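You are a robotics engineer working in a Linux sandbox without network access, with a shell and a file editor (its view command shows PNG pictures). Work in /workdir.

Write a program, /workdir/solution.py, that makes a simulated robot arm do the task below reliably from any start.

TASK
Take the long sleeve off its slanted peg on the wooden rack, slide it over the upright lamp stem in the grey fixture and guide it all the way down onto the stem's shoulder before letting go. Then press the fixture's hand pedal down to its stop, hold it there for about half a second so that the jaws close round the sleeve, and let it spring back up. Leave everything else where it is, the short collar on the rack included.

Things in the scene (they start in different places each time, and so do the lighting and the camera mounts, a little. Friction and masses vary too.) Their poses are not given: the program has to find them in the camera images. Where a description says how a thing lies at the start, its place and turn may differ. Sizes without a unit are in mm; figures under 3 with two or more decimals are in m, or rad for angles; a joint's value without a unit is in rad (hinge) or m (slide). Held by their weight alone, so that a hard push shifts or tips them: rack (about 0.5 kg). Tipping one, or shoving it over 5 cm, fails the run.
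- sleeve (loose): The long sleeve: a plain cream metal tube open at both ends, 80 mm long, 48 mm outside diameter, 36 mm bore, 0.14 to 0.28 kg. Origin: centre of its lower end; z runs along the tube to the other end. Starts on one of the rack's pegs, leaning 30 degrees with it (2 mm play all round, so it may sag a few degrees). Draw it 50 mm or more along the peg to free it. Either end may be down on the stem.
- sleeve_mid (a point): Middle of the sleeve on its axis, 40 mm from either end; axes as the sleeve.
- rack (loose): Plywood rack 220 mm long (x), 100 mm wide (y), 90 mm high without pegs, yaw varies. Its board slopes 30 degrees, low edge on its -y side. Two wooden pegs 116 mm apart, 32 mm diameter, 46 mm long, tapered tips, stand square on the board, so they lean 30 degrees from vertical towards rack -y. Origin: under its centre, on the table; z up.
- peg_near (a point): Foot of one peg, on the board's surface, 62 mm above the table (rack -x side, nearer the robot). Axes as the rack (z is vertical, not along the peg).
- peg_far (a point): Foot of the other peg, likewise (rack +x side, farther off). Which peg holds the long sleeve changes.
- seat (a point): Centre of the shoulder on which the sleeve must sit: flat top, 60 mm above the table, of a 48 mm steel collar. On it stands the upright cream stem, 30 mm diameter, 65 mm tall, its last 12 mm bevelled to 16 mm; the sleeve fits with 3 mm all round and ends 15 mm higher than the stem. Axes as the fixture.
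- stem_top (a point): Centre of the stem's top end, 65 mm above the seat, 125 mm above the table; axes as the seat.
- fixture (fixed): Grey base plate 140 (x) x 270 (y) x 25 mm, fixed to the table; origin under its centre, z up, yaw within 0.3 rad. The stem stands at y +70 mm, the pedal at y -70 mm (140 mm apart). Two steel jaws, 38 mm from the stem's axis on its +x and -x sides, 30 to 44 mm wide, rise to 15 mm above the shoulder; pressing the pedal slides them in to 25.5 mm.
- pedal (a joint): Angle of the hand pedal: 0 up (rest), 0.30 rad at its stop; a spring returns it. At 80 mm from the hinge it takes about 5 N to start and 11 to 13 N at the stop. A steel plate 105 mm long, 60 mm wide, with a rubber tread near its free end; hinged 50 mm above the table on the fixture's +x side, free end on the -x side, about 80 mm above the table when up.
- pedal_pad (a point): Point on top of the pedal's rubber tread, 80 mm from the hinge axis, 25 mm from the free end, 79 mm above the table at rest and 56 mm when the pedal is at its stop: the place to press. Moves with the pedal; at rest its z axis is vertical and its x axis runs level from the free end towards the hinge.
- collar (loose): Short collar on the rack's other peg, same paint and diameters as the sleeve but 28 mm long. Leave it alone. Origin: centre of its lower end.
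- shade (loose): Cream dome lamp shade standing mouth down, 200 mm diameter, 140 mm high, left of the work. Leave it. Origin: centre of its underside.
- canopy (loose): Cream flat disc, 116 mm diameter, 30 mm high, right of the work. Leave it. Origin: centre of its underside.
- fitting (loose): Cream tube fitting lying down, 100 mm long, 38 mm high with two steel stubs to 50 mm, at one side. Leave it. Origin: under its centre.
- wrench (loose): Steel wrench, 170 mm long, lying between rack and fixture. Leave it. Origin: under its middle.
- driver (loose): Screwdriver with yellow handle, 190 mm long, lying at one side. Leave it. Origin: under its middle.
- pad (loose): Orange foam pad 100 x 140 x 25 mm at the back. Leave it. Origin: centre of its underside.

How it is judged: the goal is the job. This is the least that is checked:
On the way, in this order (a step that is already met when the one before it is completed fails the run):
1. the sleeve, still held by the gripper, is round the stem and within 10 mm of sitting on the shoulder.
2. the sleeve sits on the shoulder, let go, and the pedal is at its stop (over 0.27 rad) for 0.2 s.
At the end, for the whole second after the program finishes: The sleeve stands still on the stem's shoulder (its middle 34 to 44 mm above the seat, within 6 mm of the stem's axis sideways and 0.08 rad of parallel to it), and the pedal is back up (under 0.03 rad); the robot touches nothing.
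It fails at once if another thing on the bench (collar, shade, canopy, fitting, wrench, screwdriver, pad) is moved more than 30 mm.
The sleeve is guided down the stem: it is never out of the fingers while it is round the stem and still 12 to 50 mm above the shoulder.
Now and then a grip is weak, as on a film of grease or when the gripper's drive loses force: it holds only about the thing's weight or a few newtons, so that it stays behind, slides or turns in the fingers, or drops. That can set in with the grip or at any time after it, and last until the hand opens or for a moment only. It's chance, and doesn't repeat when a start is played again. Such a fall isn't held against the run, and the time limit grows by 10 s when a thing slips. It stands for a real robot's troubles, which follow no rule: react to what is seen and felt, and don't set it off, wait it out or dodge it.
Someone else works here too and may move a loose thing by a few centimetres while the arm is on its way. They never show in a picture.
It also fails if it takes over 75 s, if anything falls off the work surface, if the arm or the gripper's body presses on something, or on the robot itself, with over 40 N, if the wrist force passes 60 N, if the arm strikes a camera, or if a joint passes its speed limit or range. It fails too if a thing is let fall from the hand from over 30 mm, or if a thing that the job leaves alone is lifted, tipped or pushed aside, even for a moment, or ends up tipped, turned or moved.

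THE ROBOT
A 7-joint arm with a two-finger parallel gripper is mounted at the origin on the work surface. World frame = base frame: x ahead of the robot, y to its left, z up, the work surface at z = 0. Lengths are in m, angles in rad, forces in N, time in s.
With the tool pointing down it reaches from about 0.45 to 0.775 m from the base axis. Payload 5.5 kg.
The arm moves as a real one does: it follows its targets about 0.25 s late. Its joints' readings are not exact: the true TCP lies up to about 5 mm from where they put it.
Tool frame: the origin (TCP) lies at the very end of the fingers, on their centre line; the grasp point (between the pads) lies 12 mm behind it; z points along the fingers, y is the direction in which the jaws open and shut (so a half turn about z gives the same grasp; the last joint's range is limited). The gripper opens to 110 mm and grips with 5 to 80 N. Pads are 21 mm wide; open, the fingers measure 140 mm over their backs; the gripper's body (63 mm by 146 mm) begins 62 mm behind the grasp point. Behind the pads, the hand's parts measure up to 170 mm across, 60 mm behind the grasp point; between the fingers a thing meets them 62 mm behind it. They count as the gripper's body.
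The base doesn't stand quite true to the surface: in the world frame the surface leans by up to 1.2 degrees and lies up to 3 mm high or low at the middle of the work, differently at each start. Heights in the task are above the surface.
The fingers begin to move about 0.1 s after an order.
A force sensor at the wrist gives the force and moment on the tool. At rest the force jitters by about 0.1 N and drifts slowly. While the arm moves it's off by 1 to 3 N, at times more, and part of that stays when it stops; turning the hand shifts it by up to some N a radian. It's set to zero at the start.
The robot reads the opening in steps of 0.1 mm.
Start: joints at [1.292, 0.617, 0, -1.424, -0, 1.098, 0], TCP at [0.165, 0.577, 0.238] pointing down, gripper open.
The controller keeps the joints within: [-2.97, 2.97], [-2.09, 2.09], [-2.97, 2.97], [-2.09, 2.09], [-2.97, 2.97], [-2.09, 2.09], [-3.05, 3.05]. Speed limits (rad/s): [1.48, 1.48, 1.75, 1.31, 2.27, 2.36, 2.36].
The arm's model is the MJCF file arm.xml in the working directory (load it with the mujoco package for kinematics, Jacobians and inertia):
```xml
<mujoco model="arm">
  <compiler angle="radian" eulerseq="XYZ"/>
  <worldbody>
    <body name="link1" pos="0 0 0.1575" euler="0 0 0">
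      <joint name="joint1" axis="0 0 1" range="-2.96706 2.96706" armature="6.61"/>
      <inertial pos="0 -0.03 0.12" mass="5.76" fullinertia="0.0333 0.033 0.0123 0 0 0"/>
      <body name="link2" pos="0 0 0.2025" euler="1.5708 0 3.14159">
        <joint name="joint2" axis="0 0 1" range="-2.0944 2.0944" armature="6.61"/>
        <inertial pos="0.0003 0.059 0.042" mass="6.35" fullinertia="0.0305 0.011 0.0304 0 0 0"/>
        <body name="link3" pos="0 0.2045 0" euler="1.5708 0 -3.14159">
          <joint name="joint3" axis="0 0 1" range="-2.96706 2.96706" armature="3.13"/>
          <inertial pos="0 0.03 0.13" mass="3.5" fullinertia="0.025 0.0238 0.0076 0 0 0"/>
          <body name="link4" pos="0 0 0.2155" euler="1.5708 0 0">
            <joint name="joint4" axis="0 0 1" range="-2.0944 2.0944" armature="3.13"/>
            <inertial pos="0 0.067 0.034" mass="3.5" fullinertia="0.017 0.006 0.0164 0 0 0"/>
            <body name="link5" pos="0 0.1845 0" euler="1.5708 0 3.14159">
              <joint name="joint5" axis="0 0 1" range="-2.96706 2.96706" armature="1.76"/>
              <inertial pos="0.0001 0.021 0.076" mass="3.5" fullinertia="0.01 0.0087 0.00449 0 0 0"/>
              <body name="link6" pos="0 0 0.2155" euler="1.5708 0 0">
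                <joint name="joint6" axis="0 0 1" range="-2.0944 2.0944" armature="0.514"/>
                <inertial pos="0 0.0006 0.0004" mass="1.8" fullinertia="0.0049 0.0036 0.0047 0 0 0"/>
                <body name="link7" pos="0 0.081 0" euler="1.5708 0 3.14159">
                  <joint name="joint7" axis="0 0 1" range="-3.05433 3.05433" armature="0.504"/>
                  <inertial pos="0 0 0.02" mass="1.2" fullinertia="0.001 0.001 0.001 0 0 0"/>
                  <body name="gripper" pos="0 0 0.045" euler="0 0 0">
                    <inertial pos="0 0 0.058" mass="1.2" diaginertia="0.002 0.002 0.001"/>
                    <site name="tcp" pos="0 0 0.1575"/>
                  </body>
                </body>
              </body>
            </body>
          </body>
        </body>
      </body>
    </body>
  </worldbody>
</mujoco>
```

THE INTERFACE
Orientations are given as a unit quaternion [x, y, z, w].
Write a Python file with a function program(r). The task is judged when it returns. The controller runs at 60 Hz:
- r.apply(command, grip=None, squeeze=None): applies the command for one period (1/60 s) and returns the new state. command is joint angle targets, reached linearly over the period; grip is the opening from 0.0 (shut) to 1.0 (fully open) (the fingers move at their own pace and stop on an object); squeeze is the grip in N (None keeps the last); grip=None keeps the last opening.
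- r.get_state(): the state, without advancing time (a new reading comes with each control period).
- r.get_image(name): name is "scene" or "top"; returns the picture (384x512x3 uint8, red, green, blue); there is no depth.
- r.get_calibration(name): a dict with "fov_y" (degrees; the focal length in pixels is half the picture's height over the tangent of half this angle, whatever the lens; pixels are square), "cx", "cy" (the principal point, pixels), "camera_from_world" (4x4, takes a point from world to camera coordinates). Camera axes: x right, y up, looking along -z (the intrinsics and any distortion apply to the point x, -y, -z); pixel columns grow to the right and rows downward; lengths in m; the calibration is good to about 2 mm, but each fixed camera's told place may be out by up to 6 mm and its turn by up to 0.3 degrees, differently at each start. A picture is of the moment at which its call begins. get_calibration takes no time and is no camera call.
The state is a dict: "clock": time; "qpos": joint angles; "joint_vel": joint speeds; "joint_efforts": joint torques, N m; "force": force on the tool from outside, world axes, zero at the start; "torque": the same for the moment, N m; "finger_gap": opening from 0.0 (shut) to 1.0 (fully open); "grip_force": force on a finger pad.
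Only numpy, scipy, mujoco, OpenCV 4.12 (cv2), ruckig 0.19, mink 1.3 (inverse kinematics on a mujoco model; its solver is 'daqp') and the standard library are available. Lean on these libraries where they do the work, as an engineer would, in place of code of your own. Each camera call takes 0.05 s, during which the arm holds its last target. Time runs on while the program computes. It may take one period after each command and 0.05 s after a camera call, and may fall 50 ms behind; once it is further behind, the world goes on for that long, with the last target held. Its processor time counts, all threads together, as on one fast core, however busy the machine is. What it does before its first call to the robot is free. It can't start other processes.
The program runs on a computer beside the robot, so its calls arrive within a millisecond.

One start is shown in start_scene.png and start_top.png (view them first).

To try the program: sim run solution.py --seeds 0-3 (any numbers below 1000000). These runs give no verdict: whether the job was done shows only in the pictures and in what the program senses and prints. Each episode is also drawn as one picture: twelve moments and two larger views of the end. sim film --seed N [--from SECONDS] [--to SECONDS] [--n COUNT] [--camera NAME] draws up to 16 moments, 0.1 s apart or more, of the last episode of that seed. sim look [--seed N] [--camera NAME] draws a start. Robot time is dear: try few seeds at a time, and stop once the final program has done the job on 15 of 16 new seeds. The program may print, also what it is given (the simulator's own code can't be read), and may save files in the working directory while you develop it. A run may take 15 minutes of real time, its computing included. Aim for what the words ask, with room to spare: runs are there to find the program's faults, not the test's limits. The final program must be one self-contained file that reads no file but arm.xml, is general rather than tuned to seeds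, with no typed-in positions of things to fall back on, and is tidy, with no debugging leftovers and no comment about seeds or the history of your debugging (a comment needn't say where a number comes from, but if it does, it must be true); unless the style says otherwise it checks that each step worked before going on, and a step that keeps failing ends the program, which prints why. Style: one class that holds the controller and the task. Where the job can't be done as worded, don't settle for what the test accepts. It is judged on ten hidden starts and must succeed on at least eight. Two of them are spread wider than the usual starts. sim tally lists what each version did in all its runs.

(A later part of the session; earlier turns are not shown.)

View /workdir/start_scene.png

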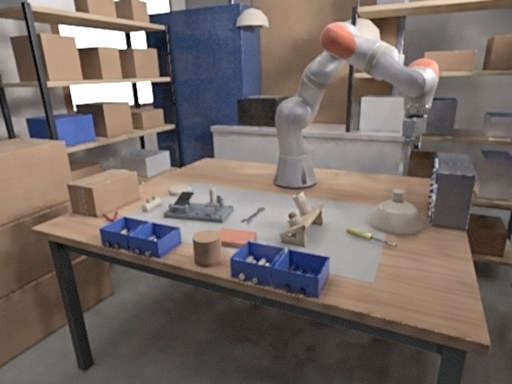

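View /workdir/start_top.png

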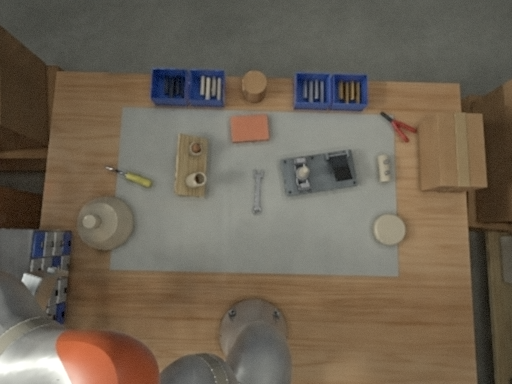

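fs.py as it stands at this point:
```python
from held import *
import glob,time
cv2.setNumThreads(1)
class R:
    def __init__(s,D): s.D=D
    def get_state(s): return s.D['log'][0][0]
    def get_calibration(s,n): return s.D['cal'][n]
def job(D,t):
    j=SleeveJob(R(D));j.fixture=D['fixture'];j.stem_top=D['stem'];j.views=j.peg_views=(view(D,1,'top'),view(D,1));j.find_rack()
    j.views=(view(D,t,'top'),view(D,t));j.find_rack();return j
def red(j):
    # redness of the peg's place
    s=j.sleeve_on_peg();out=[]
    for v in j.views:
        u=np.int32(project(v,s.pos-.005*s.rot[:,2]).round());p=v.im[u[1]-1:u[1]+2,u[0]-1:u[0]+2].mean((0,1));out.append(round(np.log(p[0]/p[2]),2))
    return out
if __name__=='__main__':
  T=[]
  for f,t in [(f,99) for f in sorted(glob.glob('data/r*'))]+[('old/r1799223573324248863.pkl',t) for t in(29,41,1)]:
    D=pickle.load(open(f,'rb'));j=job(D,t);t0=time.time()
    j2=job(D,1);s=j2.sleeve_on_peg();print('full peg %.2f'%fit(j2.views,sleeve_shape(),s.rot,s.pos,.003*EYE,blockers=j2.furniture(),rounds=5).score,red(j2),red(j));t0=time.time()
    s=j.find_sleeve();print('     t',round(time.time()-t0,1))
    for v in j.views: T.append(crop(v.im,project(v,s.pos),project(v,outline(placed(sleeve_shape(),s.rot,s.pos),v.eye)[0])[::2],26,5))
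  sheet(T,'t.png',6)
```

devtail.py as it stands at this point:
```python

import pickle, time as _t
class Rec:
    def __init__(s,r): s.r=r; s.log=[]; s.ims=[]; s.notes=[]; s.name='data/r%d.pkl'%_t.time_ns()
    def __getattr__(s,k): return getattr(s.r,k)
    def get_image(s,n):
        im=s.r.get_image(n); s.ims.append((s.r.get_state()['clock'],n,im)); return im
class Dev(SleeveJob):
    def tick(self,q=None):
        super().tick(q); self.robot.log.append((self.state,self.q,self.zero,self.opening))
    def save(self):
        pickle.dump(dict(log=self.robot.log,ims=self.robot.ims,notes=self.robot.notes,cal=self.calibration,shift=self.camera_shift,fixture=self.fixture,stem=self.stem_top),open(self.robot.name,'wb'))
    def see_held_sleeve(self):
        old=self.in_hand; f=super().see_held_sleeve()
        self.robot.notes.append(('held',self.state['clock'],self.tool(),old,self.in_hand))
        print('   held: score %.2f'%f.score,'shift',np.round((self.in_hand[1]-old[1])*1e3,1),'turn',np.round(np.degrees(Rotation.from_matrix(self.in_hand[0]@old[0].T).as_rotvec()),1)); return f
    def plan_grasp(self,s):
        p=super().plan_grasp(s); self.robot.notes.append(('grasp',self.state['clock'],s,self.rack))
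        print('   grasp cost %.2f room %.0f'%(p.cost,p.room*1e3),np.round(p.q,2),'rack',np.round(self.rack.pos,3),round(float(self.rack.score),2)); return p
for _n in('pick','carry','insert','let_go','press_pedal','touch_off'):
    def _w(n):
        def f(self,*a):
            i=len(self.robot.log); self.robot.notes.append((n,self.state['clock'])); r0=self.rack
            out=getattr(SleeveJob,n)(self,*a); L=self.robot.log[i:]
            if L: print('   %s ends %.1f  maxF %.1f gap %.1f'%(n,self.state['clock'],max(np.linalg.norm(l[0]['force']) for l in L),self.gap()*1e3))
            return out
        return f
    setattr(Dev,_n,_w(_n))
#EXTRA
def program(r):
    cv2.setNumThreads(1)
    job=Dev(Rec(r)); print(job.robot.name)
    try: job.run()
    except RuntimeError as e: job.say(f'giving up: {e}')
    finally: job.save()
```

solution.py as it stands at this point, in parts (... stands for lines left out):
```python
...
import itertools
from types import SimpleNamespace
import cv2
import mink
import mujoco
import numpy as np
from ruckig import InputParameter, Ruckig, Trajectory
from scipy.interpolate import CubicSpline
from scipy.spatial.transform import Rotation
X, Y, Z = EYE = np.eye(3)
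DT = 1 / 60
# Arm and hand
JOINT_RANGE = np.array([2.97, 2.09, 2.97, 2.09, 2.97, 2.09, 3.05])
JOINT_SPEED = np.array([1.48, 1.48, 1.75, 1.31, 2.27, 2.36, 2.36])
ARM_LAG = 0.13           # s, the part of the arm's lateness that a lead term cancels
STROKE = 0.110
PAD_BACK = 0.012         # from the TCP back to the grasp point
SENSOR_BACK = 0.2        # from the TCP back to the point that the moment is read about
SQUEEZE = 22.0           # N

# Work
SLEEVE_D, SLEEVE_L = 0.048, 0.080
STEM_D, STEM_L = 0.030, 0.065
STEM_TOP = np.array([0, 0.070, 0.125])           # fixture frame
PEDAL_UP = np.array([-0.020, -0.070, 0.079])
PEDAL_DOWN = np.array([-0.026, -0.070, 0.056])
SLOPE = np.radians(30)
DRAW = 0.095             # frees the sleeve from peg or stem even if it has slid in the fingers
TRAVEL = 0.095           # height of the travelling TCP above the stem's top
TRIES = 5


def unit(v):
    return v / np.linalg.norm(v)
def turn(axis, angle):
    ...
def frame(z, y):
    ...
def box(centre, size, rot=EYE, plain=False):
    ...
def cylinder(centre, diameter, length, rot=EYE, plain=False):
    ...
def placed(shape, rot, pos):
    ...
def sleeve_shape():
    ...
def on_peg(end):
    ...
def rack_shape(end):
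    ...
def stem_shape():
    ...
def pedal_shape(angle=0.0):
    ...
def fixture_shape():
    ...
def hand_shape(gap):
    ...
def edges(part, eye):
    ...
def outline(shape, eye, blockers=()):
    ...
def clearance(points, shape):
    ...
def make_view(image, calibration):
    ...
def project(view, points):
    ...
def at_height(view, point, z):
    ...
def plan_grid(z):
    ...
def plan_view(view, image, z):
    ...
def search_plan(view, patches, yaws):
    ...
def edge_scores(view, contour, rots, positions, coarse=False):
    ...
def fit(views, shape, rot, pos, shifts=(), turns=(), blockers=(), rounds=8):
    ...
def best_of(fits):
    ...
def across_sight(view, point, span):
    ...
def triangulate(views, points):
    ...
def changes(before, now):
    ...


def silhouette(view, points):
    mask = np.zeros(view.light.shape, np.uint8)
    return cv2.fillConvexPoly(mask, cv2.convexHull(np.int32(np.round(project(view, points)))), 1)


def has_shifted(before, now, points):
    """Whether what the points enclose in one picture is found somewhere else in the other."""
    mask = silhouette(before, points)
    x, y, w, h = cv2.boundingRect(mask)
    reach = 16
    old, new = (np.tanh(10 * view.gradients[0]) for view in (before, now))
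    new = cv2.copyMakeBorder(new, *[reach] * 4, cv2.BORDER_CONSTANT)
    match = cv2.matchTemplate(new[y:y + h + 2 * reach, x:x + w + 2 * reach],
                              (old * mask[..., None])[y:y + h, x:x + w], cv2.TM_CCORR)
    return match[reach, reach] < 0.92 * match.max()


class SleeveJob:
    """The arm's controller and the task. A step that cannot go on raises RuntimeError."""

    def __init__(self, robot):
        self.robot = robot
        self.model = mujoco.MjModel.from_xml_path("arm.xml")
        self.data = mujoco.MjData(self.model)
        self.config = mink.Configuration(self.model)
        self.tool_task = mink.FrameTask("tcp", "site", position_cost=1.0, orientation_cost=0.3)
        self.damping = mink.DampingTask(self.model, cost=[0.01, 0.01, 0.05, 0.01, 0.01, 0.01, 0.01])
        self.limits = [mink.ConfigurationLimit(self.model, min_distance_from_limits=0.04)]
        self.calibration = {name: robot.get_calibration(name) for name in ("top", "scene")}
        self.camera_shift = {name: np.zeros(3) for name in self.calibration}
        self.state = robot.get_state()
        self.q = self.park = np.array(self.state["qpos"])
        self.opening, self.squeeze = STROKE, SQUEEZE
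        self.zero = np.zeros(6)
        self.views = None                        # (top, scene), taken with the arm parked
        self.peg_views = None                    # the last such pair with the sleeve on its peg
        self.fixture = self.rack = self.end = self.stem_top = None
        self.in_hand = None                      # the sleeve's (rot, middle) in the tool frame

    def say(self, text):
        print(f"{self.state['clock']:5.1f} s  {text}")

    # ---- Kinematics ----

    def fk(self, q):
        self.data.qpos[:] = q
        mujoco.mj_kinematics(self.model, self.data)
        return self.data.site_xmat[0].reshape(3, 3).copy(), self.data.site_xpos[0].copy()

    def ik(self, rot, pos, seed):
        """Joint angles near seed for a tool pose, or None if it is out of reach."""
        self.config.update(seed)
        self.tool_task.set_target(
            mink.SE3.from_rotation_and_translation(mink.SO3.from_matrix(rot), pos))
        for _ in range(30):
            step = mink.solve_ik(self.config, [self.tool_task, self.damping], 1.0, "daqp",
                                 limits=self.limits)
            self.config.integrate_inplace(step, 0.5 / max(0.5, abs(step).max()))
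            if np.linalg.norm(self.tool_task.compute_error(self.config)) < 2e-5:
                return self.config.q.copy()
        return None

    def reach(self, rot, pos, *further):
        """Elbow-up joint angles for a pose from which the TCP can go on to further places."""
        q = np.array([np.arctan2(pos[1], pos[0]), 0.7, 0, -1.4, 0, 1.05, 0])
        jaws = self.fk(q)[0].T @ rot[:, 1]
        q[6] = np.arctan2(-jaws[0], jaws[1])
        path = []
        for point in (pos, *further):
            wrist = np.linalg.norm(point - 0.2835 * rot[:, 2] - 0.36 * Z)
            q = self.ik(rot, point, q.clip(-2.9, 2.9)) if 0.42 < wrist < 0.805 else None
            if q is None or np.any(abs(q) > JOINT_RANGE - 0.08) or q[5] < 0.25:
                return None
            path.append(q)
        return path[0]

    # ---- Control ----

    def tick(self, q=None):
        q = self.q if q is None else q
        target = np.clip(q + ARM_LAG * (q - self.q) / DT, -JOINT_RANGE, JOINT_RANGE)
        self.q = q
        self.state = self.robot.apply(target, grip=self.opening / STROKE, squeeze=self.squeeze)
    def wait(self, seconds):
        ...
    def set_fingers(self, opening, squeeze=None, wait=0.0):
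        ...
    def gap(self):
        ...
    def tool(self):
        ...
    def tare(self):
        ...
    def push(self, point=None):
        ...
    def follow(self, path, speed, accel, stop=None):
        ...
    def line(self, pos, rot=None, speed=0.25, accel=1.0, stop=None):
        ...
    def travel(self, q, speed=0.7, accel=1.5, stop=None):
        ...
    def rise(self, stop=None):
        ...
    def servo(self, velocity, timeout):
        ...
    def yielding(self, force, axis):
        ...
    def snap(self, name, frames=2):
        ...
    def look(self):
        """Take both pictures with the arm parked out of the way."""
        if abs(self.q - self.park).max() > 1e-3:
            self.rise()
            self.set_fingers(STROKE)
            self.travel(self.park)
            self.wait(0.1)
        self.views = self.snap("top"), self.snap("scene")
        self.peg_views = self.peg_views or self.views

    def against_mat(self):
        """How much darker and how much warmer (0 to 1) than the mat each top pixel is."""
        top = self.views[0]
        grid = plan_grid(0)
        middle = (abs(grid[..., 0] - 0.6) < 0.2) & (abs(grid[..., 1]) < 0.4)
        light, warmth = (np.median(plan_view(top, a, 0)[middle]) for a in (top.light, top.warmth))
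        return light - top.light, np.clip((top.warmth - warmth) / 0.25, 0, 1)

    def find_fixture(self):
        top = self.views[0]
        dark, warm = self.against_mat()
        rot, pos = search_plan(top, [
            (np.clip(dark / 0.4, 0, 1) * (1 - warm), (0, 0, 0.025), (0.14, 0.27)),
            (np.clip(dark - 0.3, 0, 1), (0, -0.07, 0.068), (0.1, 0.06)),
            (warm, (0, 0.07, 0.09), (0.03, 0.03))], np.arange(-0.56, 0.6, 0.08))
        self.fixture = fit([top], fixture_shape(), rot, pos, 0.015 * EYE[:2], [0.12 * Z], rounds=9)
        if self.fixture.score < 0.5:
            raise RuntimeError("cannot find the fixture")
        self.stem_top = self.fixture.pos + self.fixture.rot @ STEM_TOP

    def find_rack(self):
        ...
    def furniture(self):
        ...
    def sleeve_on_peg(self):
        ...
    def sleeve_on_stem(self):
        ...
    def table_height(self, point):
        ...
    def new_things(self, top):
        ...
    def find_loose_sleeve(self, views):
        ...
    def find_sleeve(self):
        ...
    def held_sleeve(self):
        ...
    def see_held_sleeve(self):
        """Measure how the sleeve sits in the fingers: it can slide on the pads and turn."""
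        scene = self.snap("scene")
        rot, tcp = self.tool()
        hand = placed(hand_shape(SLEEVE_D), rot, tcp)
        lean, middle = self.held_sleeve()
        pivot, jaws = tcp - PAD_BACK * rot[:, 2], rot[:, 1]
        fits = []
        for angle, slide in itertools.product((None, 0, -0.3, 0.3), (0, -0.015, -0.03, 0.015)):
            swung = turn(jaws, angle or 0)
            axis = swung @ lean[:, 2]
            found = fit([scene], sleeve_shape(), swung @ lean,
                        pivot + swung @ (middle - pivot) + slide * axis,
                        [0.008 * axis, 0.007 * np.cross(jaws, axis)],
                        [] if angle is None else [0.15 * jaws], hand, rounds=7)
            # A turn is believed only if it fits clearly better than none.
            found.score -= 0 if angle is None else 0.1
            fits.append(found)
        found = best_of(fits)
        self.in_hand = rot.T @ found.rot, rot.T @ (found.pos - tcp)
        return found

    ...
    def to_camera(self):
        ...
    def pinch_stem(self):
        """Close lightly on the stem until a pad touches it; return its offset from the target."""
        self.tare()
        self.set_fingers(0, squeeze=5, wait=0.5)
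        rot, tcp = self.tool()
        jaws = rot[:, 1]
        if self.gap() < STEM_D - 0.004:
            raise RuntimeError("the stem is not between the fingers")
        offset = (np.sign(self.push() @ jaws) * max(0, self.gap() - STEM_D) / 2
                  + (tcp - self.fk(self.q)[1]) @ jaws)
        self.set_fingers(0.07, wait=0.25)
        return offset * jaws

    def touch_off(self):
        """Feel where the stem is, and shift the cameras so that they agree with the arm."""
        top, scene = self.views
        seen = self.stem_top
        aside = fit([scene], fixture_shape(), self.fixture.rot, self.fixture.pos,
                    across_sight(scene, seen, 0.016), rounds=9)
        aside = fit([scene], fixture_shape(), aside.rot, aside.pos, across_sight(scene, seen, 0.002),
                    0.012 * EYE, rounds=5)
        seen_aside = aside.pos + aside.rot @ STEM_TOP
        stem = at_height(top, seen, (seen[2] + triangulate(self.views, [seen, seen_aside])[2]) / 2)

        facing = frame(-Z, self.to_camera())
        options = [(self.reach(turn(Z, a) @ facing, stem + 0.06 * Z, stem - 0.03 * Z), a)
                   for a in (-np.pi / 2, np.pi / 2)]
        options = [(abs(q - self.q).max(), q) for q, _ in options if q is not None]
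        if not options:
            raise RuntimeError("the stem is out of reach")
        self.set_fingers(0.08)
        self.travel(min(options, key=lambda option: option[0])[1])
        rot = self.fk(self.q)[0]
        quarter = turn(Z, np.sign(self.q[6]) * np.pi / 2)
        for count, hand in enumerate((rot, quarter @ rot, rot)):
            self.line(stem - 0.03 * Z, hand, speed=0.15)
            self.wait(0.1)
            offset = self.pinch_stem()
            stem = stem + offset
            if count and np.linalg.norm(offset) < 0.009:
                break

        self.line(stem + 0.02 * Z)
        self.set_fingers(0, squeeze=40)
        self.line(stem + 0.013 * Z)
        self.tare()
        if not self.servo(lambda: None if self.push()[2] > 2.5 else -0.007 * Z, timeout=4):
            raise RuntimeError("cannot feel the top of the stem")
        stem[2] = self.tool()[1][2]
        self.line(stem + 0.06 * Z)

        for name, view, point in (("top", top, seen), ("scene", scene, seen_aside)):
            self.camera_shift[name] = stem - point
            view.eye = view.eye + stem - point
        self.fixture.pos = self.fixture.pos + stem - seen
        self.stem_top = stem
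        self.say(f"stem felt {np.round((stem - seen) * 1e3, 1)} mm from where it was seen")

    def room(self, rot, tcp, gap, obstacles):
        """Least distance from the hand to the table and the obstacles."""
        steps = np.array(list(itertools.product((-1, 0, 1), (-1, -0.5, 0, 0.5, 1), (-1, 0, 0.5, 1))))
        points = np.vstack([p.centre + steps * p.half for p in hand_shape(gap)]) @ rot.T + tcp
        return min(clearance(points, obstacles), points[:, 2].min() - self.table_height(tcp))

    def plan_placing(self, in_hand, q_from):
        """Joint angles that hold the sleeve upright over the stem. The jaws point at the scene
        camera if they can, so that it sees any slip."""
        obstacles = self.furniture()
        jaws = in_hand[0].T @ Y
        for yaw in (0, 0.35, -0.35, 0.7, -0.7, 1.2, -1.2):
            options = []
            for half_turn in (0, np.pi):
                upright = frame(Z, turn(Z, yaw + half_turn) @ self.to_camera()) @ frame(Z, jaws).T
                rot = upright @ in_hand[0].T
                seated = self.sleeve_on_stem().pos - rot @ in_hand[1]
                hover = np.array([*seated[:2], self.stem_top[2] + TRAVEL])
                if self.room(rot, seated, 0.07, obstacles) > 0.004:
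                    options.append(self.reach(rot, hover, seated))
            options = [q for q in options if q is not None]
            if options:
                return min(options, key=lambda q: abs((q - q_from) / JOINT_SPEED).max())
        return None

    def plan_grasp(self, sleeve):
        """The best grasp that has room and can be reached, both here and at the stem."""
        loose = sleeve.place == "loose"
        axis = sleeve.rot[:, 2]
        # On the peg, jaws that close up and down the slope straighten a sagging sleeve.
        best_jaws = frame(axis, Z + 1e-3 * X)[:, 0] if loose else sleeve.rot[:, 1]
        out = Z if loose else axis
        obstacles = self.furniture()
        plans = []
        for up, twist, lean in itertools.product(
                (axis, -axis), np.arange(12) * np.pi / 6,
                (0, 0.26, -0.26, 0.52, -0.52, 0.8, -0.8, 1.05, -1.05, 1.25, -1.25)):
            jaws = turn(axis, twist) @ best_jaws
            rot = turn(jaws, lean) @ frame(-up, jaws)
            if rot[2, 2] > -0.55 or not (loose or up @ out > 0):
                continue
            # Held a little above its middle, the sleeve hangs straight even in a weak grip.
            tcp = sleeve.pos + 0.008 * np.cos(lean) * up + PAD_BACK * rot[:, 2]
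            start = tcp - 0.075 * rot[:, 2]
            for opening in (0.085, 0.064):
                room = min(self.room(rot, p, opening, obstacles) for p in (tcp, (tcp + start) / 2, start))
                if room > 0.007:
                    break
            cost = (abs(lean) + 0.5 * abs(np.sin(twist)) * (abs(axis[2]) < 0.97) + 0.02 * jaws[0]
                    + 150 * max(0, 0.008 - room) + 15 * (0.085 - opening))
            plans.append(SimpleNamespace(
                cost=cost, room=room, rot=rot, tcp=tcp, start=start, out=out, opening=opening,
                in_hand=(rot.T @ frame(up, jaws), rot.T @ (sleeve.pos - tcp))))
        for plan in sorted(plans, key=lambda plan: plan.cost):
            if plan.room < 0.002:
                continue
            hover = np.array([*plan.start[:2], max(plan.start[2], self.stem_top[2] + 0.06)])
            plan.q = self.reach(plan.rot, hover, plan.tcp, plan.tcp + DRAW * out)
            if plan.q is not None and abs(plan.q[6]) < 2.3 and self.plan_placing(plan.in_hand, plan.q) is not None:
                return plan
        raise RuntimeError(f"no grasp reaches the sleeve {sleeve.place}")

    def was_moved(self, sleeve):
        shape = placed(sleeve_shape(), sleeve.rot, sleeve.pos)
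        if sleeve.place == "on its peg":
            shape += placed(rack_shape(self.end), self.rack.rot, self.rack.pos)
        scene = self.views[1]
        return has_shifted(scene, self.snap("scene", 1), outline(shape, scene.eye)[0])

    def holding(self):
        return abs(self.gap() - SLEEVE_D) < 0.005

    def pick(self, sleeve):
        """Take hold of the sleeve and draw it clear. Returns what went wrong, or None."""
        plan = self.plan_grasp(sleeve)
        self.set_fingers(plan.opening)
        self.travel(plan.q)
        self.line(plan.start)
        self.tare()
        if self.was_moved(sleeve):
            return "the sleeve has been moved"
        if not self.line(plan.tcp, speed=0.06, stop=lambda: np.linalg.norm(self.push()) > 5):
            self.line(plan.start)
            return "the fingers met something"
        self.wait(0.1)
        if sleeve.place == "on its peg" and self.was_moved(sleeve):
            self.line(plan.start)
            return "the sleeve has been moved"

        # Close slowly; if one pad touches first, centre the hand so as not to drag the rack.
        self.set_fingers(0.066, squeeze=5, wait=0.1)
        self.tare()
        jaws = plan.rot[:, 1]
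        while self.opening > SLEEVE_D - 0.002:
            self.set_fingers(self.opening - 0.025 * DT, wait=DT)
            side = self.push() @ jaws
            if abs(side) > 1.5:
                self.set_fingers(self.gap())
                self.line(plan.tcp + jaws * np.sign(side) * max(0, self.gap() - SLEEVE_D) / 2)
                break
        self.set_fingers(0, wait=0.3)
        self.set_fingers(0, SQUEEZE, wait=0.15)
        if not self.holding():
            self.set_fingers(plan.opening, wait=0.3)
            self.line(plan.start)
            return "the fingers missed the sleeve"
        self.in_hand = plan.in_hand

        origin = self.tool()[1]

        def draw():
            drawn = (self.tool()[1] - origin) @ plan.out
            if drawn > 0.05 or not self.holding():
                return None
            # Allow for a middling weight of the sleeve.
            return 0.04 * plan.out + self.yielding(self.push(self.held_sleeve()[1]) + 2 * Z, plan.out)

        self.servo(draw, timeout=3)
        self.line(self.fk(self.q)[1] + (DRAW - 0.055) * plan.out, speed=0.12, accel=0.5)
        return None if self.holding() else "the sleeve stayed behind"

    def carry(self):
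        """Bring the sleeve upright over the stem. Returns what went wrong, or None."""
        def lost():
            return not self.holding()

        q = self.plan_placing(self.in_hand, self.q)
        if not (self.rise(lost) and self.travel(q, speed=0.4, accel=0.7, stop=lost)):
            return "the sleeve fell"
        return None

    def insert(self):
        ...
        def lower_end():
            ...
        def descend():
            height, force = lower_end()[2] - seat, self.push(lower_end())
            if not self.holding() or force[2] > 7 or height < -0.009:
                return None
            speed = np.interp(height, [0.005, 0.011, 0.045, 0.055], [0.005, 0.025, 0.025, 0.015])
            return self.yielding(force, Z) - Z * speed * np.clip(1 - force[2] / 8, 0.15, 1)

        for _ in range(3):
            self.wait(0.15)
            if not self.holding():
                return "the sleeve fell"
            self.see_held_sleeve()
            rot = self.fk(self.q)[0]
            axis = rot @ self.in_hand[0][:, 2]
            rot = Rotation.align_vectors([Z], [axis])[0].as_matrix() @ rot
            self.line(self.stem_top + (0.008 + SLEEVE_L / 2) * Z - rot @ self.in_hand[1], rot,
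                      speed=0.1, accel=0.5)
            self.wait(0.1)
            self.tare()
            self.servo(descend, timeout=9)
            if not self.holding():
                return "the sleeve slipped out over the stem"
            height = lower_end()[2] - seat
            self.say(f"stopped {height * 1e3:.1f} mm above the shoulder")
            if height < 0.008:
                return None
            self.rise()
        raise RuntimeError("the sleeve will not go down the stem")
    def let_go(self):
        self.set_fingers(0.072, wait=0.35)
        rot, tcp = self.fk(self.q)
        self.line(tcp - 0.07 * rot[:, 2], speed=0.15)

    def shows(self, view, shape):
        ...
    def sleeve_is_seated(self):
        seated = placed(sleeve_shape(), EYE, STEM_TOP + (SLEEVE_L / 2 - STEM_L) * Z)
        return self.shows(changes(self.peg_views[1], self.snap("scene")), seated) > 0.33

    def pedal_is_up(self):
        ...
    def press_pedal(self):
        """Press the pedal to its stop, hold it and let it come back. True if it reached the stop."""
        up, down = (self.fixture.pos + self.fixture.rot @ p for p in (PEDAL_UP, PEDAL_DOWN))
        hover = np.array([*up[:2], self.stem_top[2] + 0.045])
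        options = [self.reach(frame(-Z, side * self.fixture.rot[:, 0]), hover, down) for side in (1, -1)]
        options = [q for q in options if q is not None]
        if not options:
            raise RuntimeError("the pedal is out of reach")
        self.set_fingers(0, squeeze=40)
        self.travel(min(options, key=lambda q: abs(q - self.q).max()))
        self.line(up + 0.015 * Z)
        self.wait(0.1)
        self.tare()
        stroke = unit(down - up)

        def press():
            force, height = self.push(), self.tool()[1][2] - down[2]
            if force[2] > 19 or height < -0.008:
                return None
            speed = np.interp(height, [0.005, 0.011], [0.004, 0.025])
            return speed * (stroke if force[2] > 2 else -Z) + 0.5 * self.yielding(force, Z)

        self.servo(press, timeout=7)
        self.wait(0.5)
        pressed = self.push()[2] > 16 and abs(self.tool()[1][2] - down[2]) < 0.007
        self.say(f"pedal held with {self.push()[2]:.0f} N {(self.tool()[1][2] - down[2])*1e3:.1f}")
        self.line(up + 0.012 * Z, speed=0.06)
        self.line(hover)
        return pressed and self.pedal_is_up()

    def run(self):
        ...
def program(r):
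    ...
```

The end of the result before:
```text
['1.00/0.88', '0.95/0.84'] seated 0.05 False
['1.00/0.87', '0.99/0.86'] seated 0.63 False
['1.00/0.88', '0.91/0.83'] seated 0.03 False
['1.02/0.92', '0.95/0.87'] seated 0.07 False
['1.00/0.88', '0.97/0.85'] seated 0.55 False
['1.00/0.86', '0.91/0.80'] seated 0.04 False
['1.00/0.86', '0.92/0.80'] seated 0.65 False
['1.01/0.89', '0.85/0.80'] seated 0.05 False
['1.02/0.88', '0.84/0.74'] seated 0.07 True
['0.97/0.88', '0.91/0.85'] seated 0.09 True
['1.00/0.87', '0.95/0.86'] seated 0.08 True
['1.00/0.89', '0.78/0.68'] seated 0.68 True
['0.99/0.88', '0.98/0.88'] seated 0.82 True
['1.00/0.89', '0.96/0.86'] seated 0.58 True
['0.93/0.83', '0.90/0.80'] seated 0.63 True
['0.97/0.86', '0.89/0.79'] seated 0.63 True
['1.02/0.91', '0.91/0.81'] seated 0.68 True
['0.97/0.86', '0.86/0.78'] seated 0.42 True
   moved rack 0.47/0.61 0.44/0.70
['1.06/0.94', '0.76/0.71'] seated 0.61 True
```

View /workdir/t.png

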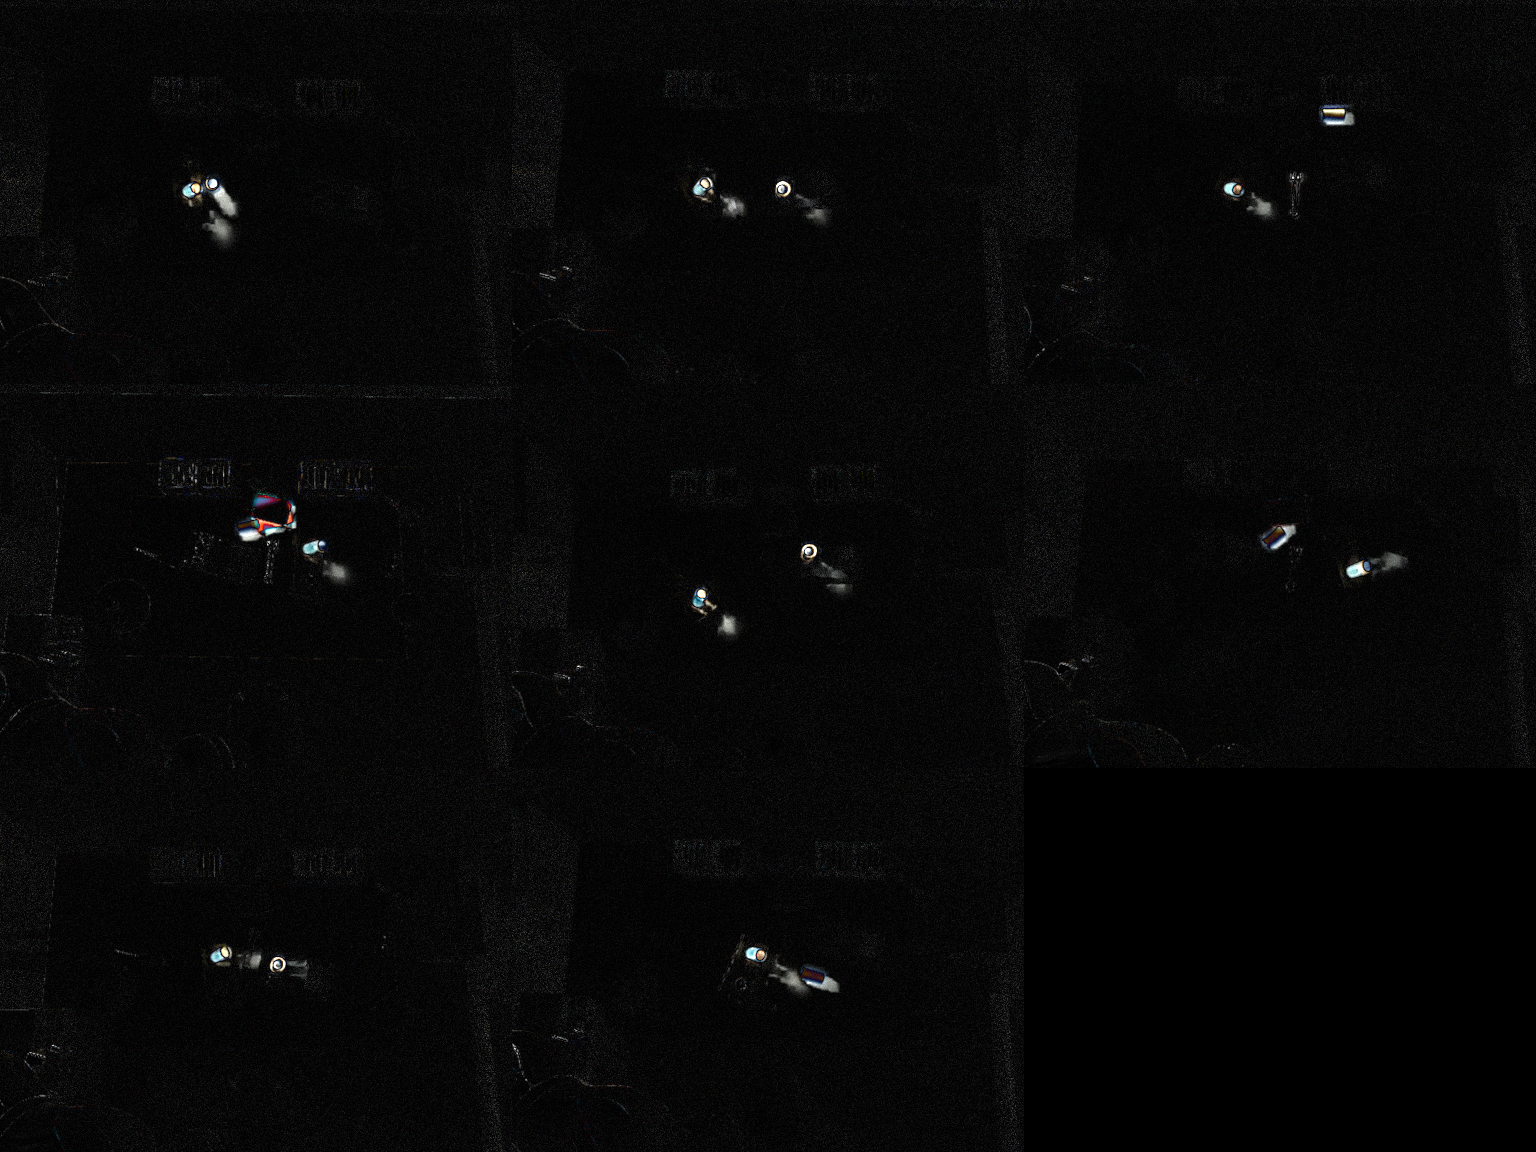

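```bash
cd /workdir; python - <<'E'
exec(open('ed.py').read())
rep("SQUEEZE = 22.0           # N","SQUEEZE = 18.0           # N, light enough for the sleeve to slip before the wrist is overloaded")
between("def has_shifted(","class SleeveJob",'''def likeness(before, now, points):
    """How well what the points enclose in one picture matches another picture (1 for the same):
    in the same place, and in the best place nearby."""
    mask = silhouette(before, points)
    x, y, w, h = cv2.boundingRect(mask)
    reach = 16
    old, new = (np.tanh(10 * view.gradients[0]) for view in (before, now))
    patch = (old * mask[..., None])[y:y + h, x:x + w]
    new = cv2.copyMakeBorder(new, *[reach] * 4, cv2.BORDER_CONSTANT)
    match = cv2.matchTemplate(new[y:y + h + 2 * reach, x:x + w + 2 * reach], patch, cv2.TM_CCORR)
    return match[reach, reach] / np.sum(patch ** 2), match.max() / np.sum(patch ** 2)


''')
between("    def was_moved(","    def holding",'''    def was_moved(self, sleeve):
        """Whether the scene camera shows the sleeve somewhere else than at the last look."""
        scene = self.views[1]
        shape = placed(sleeve_shape(), sleeve.rot, sleeve.pos)
        if sleeve.place == "on its peg":
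            shape += placed(rack_shape(self.end), self.rack.rot, self.rack.pos)
        here, best = likeness(scene, self.snap("scene", 1), outline(shape, scene.eye)[0])
        print('   like %.2f %.2f'%(here,best))
        if sleeve.place == "on its peg":
            return here < max(0.5, 0.98 * best)
        # The hand may hide a fallen sleeve, so it has to be seen clearly in its new place.
        return sleeve.place == "loose" and best > 0.7 and here < 0.8 * best

''')
rep("seated) > 0.33","seated) > 0.25")
rep('''            self.rise()
            self.set_fingers(STROKE)
''','''            self.set_fingers(max(self.opening, 0.064), wait=0.2)
            self.rise()
            self.set_fingers(STROKE)
''')
rep("self.set_fingers(0.08)\n","self.set_fingers(0.09)\n")
rep("self.set_fingers(0.07, wait=0.25)","self.set_fingers(0.076, wait=0.25)")
rep('''        found = best_of(fits)
        self.in_hand = rot.T @ found.rot, rot.T @ (found.pos - tcp)
''','''        found = best_of(fits)
        if found.score > 0.45:
            self.in_hand = rot.T @ found.rot, rot.T @ (found.pos - tcp)
''')
between("    def plan_grasp(","    def was_moved",'''    def clutter(self, rot, tcp, gap):
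        """Share of the fingertips' ground on which something coloured lies."""
        top = self.peg_views[0]
        tips = np.array(list(itertools.product((-0.01, 0, 0.01), (-1, 1), (0, -0.015))))
        tips = np.vstack([tips * [1, gap / 2 + out, 1] for out in (0.003, 0.012)]) @ rot.T + tcp
        u, v = np.int32(np.round(project(top, tips))).T
        coloured = abs(top.warmth.take(v * top.warmth.shape[1] + u, mode="clip") - self.mat[1]) > 0.2
        return np.mean(coloured & (tips[:, 2] < self.table_height(tcp) + 0.03))

    def grasps(self, sleeve):
        """Ways to take the sleeve that leave room for the hand, best first. The jaws close across
        it; the hand may lean from its axis, and the end nearer the hand will be the upper one."""
        loose, axis = sleeve.place == "loose", sleeve.rot[:, 2]
        # On the peg, jaws that close up and down the slope straighten a sagging sleeve.
        best_jaws = frame(axis, Z + 1e-3 * X)[:, 0] if loose else sleeve.rot[:, 1]
        obstacles = self.furniture()
        found = []
        for up, twist, lean in itertools.product(
                (axis, -axis) if loose else (axis,), np.arange(6) * np.pi / 6,
                (0, 0.26, -0.26, 0.52, -0.52, 0.8, -0.8, 1.05, -1.05, 1.25, -1.25)):
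            jaws = turn(axis, twist) @ best_jaws
            rot = turn(jaws, lean) @ frame(-up, jaws)
            if rot[2, 2] > -0.55:
                continue
            # Held a little above its middle, the sleeve hangs straight even in a weak grip.
            tcp = sleeve.pos + 0.008 * np.cos(lean) * up + PAD_BACK * rot[:, 2]
            for opening in (0.085, 0.066):
                room = min(self.room(rot, tcp - back * rot[:, 2], opening, obstacles)
                           for back in np.linspace(0, APPROACH, 3))
                cost = (abs(lean) + 0.5 * np.sin(twist) * (abs(axis[2]) < 0.97)
                        + 150 * max(0, 0.008 - room) + 15 * (0.085 - opening)
                        + 3 * self.clutter(rot, tcp, opening))
                if room > 0.002:
                    found.append(SimpleNamespace(cost=cost, room=room, rot=rot, tcp=tcp, up=up,
                                                 opening=opening, out=Z if loose else axis))
        return sorted(found, key=lambda grasp: grasp.cost)

    def plan_grasp(self, sleeve):
        """The best grasp that the arm can reach, both here and at the stem."""
        for plan in self.grasps(sleeve):
            plan.start = plan.tcp - APPROACH * plan.rot[:, 2]
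            hover = np.array([*plan.start[:2], max(plan.start[2], self.stem_top[2] + 0.06)])
            plan.q = self.nearest([self.reach(plan.rot @ turn(Z, a), hover, plan.start, plan.tcp,
                                              plan.tcp + DRAW * plan.out) for a in (0, np.pi)])
            if plan.q is None:
                continue
            rot = self.fk(plan.q)[0]
            plan.in_hand = rot.T @ frame(plan.up, rot[:, 1]), rot.T @ (sleeve.pos - plan.tcp)
            if self.plan_placing(plan.in_hand) is not None:
                return plan
        raise RuntimeError(f"no grasp reaches the sleeve ({sleeve.place})")

''')
rep("DRAW = 0.095 ","APPROACH = 0.075         # straight way in to a grasp\nDRAW = 0.095 ")
rep("def plan_placing(self, in_hand, q_from):","def plan_placing(self, in_hand):")
rep('''            options = [q for q in options if q is not None]
            if options:
                return min(options, key=lambda q: abs((q - q_from) / JOINT_SPEED).max())
        return None
''','''            q = self.nearest(options)
            if q is not None:
                return q
        return None
''')
rep("self.plan_placing(self.in_hand, self.q)","self.plan_placing(self.in_hand)")
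rep('''    # ---- Control ----
''','''    def nearest(self, options):
        """The quickest to get to of some joint angles, leaving out those that are None."""
        return min((q for q in options if q is not None), default=None,
                   key=lambda q: np.linalg.norm((q - self.q) / JOINT_SPEED))

    # ---- Control ----
''')
between("        options = [(self.reach(turn(Z, a) @ facing","        rot = self.fk(self.q)[0]\n        quarter",'''        q = self.nearest([self.reach(turn(Z, a) @ facing, stem + 0.06 * Z, stem - 0.03 * Z)
                          for a in (-np.pi / 2, np.pi / 2)])
        if q is None:
            raise RuntimeError("the stem is out of reach")
        self.set_fingers(0.09)
        self.travel(q)
''')
between("        options = [self.reach(frame(-Z, side","        self.line(up + 0.015 * Z)",'''        q = self.nearest([self.reach(frame(-Z, side * self.fixture.rot[:, 0]), hover, down)
                          for side in (1, -1)])
        if q is None:
            raise RuntimeError("the pedal is out of reach")
        self.set_fingers(0, squeeze=40)
        self.travel(q)
''')
between("    def against_mat(self):","    def find_fixture",'''    def against_mat(self):
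        """How much darker and how much warmer (0 to 1) than the mat each top pixel is."""
        top = self.views[0]
        return self.mat[0] - top.light, np.clip((top.warmth - self.mat[1]) / 0.25, 0, 1)

''')
rep('''        self.peg_views = self.peg_views or self.views
''','''        self.peg_views = self.peg_views or self.views
        top, grid = self.views[0], plan_grid(0)
        middle = (abs(grid[..., 0] - 0.6) < 0.2) & (abs(grid[..., 1]) < 0.4)
        self.mat = [np.median(plan_view(top, a, 0)[middle]) for a in (top.light, top.warmth)]
''')
rep("        self.fixture = self.rack = self.end","        self.mat = None                          # the mat's brightness and warmth\n        self.fixture = self.rack = self.end")
rep('''        if not self.line(plan.tcp, speed=0.06, stop=lambda: np.linalg.norm(self.push()) > 5):
            self.line(plan.start)
''','''
        def bumped():
            return np.linalg.norm(self.push()) > 5

        # Where room is tight, the last stretch is slow enough to stop on a touch.
        near = plan.tcp + (0.012 * unit(plan.start - plan.tcp) if plan.room < 0.012 else 0)
        if not (self.line(near, speed=0.06, stop=bumped)
                and self.line(plan.tcp, speed=0.01, stop=bumped)):
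            self.line(plan.start)
''')
rep("        jaws = plan.rot[:, 1]\n        while","        jaws = self.tool()[0][:, 1]\n        while")
rep("self.set_fingers(0.066, squeeze=5, wait=0.1)","self.set_fingers(0.064, squeeze=5, wait=0.1)")
rep('''            if height < 0.008:
                return None
''','''            # This far down, only the shoulder can stop the sleeve without pushing it sideways.
            free = np.linalg.norm(self.push(lower_end())[:2]) < 2
            if height < (0.02 if free else 0.008):
                return None
''')
rep('''        self.line(tcp - 0.07 * rot[:, 2], speed=0.15)
''','''        back = tcp - 0.06 * rot[:, 2]
        self.line(back, speed=0.15)
        self.line(np.array([*back[:2], max(back[2], self.stem_top[2] + 0.045)]))
''')
save()
E
sed -i 's/j.views=j.peg_views=(view(D,1,.top.),view(D,1));/&j.mat=[np.median(a[110:270,130:390]) for a in (j.views[0].light,j.views[0].warmth)];/' fs.py
cat > pg.py <<'E'
from fs import *
for f in sorted(glob.glob('data/r*')):
    D=pickle.load(open(f,'rb'));j=job(D,99);s=j.find_sleeve();t=time.time()
    try: p=j.plan_grasp(s);print(s.place,s.pos.round(3),s.rot[:,2].round(2),'cost %.2f room %.0f'%(p.cost,p.room*1e3),p.opening,p.q.round(2),j.plan_placing(p.in_hand).round(2),round(time.time()-t,1))
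    except RuntimeError as e: print(e,round(time.time()-t,1))
E
OMP_NUM_THREADS=1 python pg.py; . mk.sh; mk drop.txt; mkdir drops; mv data/r* drops; sim run dev.py --seeds 12,13,17,19 | grep -v drawn
```

```text
loose [0.542 0.162 0.039] [0. 0. 1.] cost 0.00 room 26 0.085 [ 0.29  0.61  0.   -1.58 -0.    0.95 -1.28] [-0.41  0.58 -0.   -1.52 -0.    1.04  0.55] 0.4
on the stem [ 0.5   -0.043  0.101] [0. 0. 1.] cost 0.00 room 28 0.085 [-0.09  0.49 -0.   -1.79 -0.    0.86 -0.09] [-0.09  0.44 -0.   -1.76 -0.    0.94  1.02] 0.5
no grasp reaches the sleeve (loose) 0.2
loose [0.701 0.057 0.021] [ 0.3  -0.95  0.  ] cost 1.26 room 5 0.085 [-0.23  1.3   0.02 -0.48  0.64  1.77  1.04] [ 0.66  0.93 -0.03 -1.14 -0.72  1.45  2.16] 0.2
on the stem [ 0.601 -0.118  0.104] [0. 0. 1.] cost 0.00 room 27 0.085 [-0.19  0.7   0.   -1.42 -0.    1.02 -0.19] [-0.19  0.66 -0.   -1.39 -0.    1.09  0.83] 0.4
loose [0.656 0.042 0.029] [ 0.67 -0.74  0.  ] cost 0.80 room 10 0.085 [ 0.47  0.68 -0.05 -1.7  -1.06  0.82 -1.09] [ 0.19  0.88  0.03 -1.23  0.85  1.19 -1.96] 0.4
on the stem [ 0.496 -0.076  0.1  ] [0. 0. 1.] cost 0.00 room 27 0.085 [-0.15  0.49 -0.   -1.79 -0.    0.86 -0.15] [-0.15  0.44 -0.   -1.76 -0.    0.94  0.94] 0.6
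loose [ 0.443 -0.143  0.022] [0.19 0.98 0.  ] cost 1.41 room 4 0.085 [-0.79  0.71  0.02 -1.66  0.63  1.31  0.66] [-0.03  0.55 -0.07 -1.86 -1.32  0.57  1.99] 0.2
seed 12: ran (41.01 s, 1.76 s of it while the program computed)
  peaks (forces smoothed over 0.04 s; joint_speed as a share of its limit): {'wrist_N': 17.71, 'joint_speed': 0.7}
  printed:
    data/r1799224048231069048.pkl
      9.9 s  stem felt [-2.7 -4.3  4.8] mm from where it was seen
       touch_off ends 9.9  maxF 20.6 gap 0.5
      9.9 s  sleeve on its peg at [0.513 0.231 0.098] [ 0.06 -0.5   0.87] 0.00
       grasp cost 0.00 room 27 [ 0.08  0.61  0.03 -1.7   0.64  0.95 -0.43] rack [0.568 0.259 0.002] 0.74
       like 1.00 1.00
       like 0.95 0.95
       pick ends 17.4  maxF 5.3 gap 48.2
       FORCED DROP at [0.518 0.186 0.222]
       carry ends 18.3  maxF 3.7 gap 55.9
     18.3 s  the sleeve fell
     20.4 s  sleeve loose at [0.526 0.085 0.029] [ 0.11 -0.99  0.  ] 0.60
       grasp cost 0.81 room 8 [ 0.6   0.79 -0.03 -1.5  -0.68  1.33 -0.77] rack [0.566 0.259 0.005] 0.6
       like 0.96 1.04
       pick ends 30.6  maxF 5.0 gap 48.2
       carry ends 33.1  maxF 5.1 gap 48.2
       held: score 1.21 shift [-4.1 -0.   3.3] turn [-0.  0.  0.]
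     38.4 s  stopped 3.7 mm above the shoulder
       insert ends 38.4  maxF 7.7 gap 48.2
     39.7 s  giving up: a straight move leaves the arm's reach
seed 13: ran (51.87 s, 2.05 s of it while the program computed)
  peaks (forces smoothed over 0.04 s; joint_speed as a share of its limit): {'wrist_N': 24.99, 'joint_speed': 0.7}
  printed:
    data/r1799224048317180277.pkl
     10.8 s  stem felt [-4.7 -5.9 -1. ] mm from where it was seen
       touch_off ends 10.8  maxF 18.6 gap 0.5
     10.8 s  sleeve on its peg at [0.518 0.178 0.095] [-0.18 -0.47  0.87] 0.00
       grasp cost 0.00 room 27 [-0.    0.48  0.04 -1.95  0.81  0.66 -0.25] rack [ 0.58   0.178 -0.   ] 0.79
       like 1.00 1.00
       like 0.91 0.91
       pick ends 18.3  maxF 7.5 gap 48.2
       FORCED DROP at [0.558 0.026 0.219]
       carry ends 20.0  maxF 5.3 gap 55.9
     20.0 s  the sleeve fell
     22.5 s  sleeve loose at [ 0.789 -0.211  0.028] [0.92 0.32 0.24] 0.56
       grasp cost 1.05 room 12 [-0.52  0.86  0.06 -1.38  1.    0.59  1.54] rack [ 0.578  0.178 -0.001] 0.67
       like 1.01 1.01
       pick ends 32.6  maxF 5.9 gap 48.2
       carry ends 36.0  maxF 5.6 gap 48.2
       held: score 1.10 shift [-10.9   0.   -4. ] turn [ -0.  -13.6   0. ]
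     41.2 s  stopped 4.8 mm above the shoulder
       insert ends 41.2  maxF 7.0 gap 48.2
       let_go ends 42.9  maxF 13.7 gap 72.0
     48.8 s  pedal held with 26 N -0.6
       press_pedal ends 50.4  maxF 25.5 gap 0.5
     50.4 s  done
seed 17: ran (23.9 s, 1.87 s of it while the program computed)
  peaks (forces smoothed over 0.04 s; joint_speed as a share of its limit): {'wrist_N': 14.84, 'joint_speed': 0.7}
  printed:
    data/r1799224048491192499.pkl
      8.8 s  stem felt [  7.1 -11.5   7.5] mm from where it was seen
       touch_off ends 8.8  maxF 20.7 gap 0.5
      8.8 s  sleeve on its peg at [ 0.538 -0.253  0.094] [ 0.14 -0.48  0.87] 0.00
       grasp cost 0.00 room 27 [-0.63  0.99  0.01 -0.96  0.31  1.61 -0.95] rack [ 0.588 -0.216 -0.002] 0.86
       like 1.00 1.00
       like 0.91 0.91
       pick ends 16.6  maxF 12.7 gap 48.2
       FORCED DROP at [ 0.652 -0.022  0.227]
       carry ends 18.8  maxF 6.8 gap 55.9
     18.8 s  the sleeve fell
     20.9 s  sleeve loose at [0.673 0.096 0.027] [0.98 0.17 0.  ] 0.86
     20.9 s  giving up: no grasp reaches the sleeve (loose)
seed 19: ran (50.89 s, 0.86 s of it while the program computed)
  peaks (forces smoothed over 0.04 s; joint_speed as a share of its limit): {'wrist_N': 28.96, 'joint_speed': 0.7}
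  printed:
    data/r1799224048312399858.pkl
     13.2 s  stem felt [ -5.2 -10.2  -0.5] mm from where it was seen
       touch_off ends 13.2  maxF 29.0 gap 0.5
     13.2 s  sleeve on its peg at [0.535 0.122 0.098] [ 0.09 -0.49  0.87] 0.00
       grasp cost 0.00 room 27 [-0.11  0.68  0.02 -1.59  0.56  1.09 -0.59] rack [0.474 0.133 0.002] 0.79
       like 1.00 1.00
       like 0.92 0.92
       pick ends 20.5  maxF 5.4 gap 48.2
       FORCED DROP at [ 0.497 -0.071  0.219]
       carry ends 22.5  maxF 5.1 gap 48.2
       insert ends 22.7  maxF 0.7 gap 55.7
     22.7 s  the sleeve fell
     25.0 s  sleeve on the stem at [ 0.496 -0.076  0.1  ] [0. 0. 1.] 0.00
       grasp cost 0.00 room 28 [-0.15  0.49 -0.   -1.79 -0.    0.86 -0.15] rack [0.475 0.133 0.002] 0.65
       like 0.92 0.92
       pick ends 33.1  maxF 5.8 gap 48.2
       carry ends 34.9  maxF 4.7 gap 48.2
       held: score 1.12 shift [-2.9  0.   2.6] turn [-0.  0. -0.]
     40.7 s  stopped 0.6 mm above the shoulder
       insert ends 40.7  maxF 7.4 gap 48.2
       let_go ends 42.1  maxF 13.1 gap 72.0
     47.9 s  pedal held with 29 N -2.3
       press_pedal ends 49.4  maxF 28.8 gap 0.5
     49.4 s  done
4 run
```

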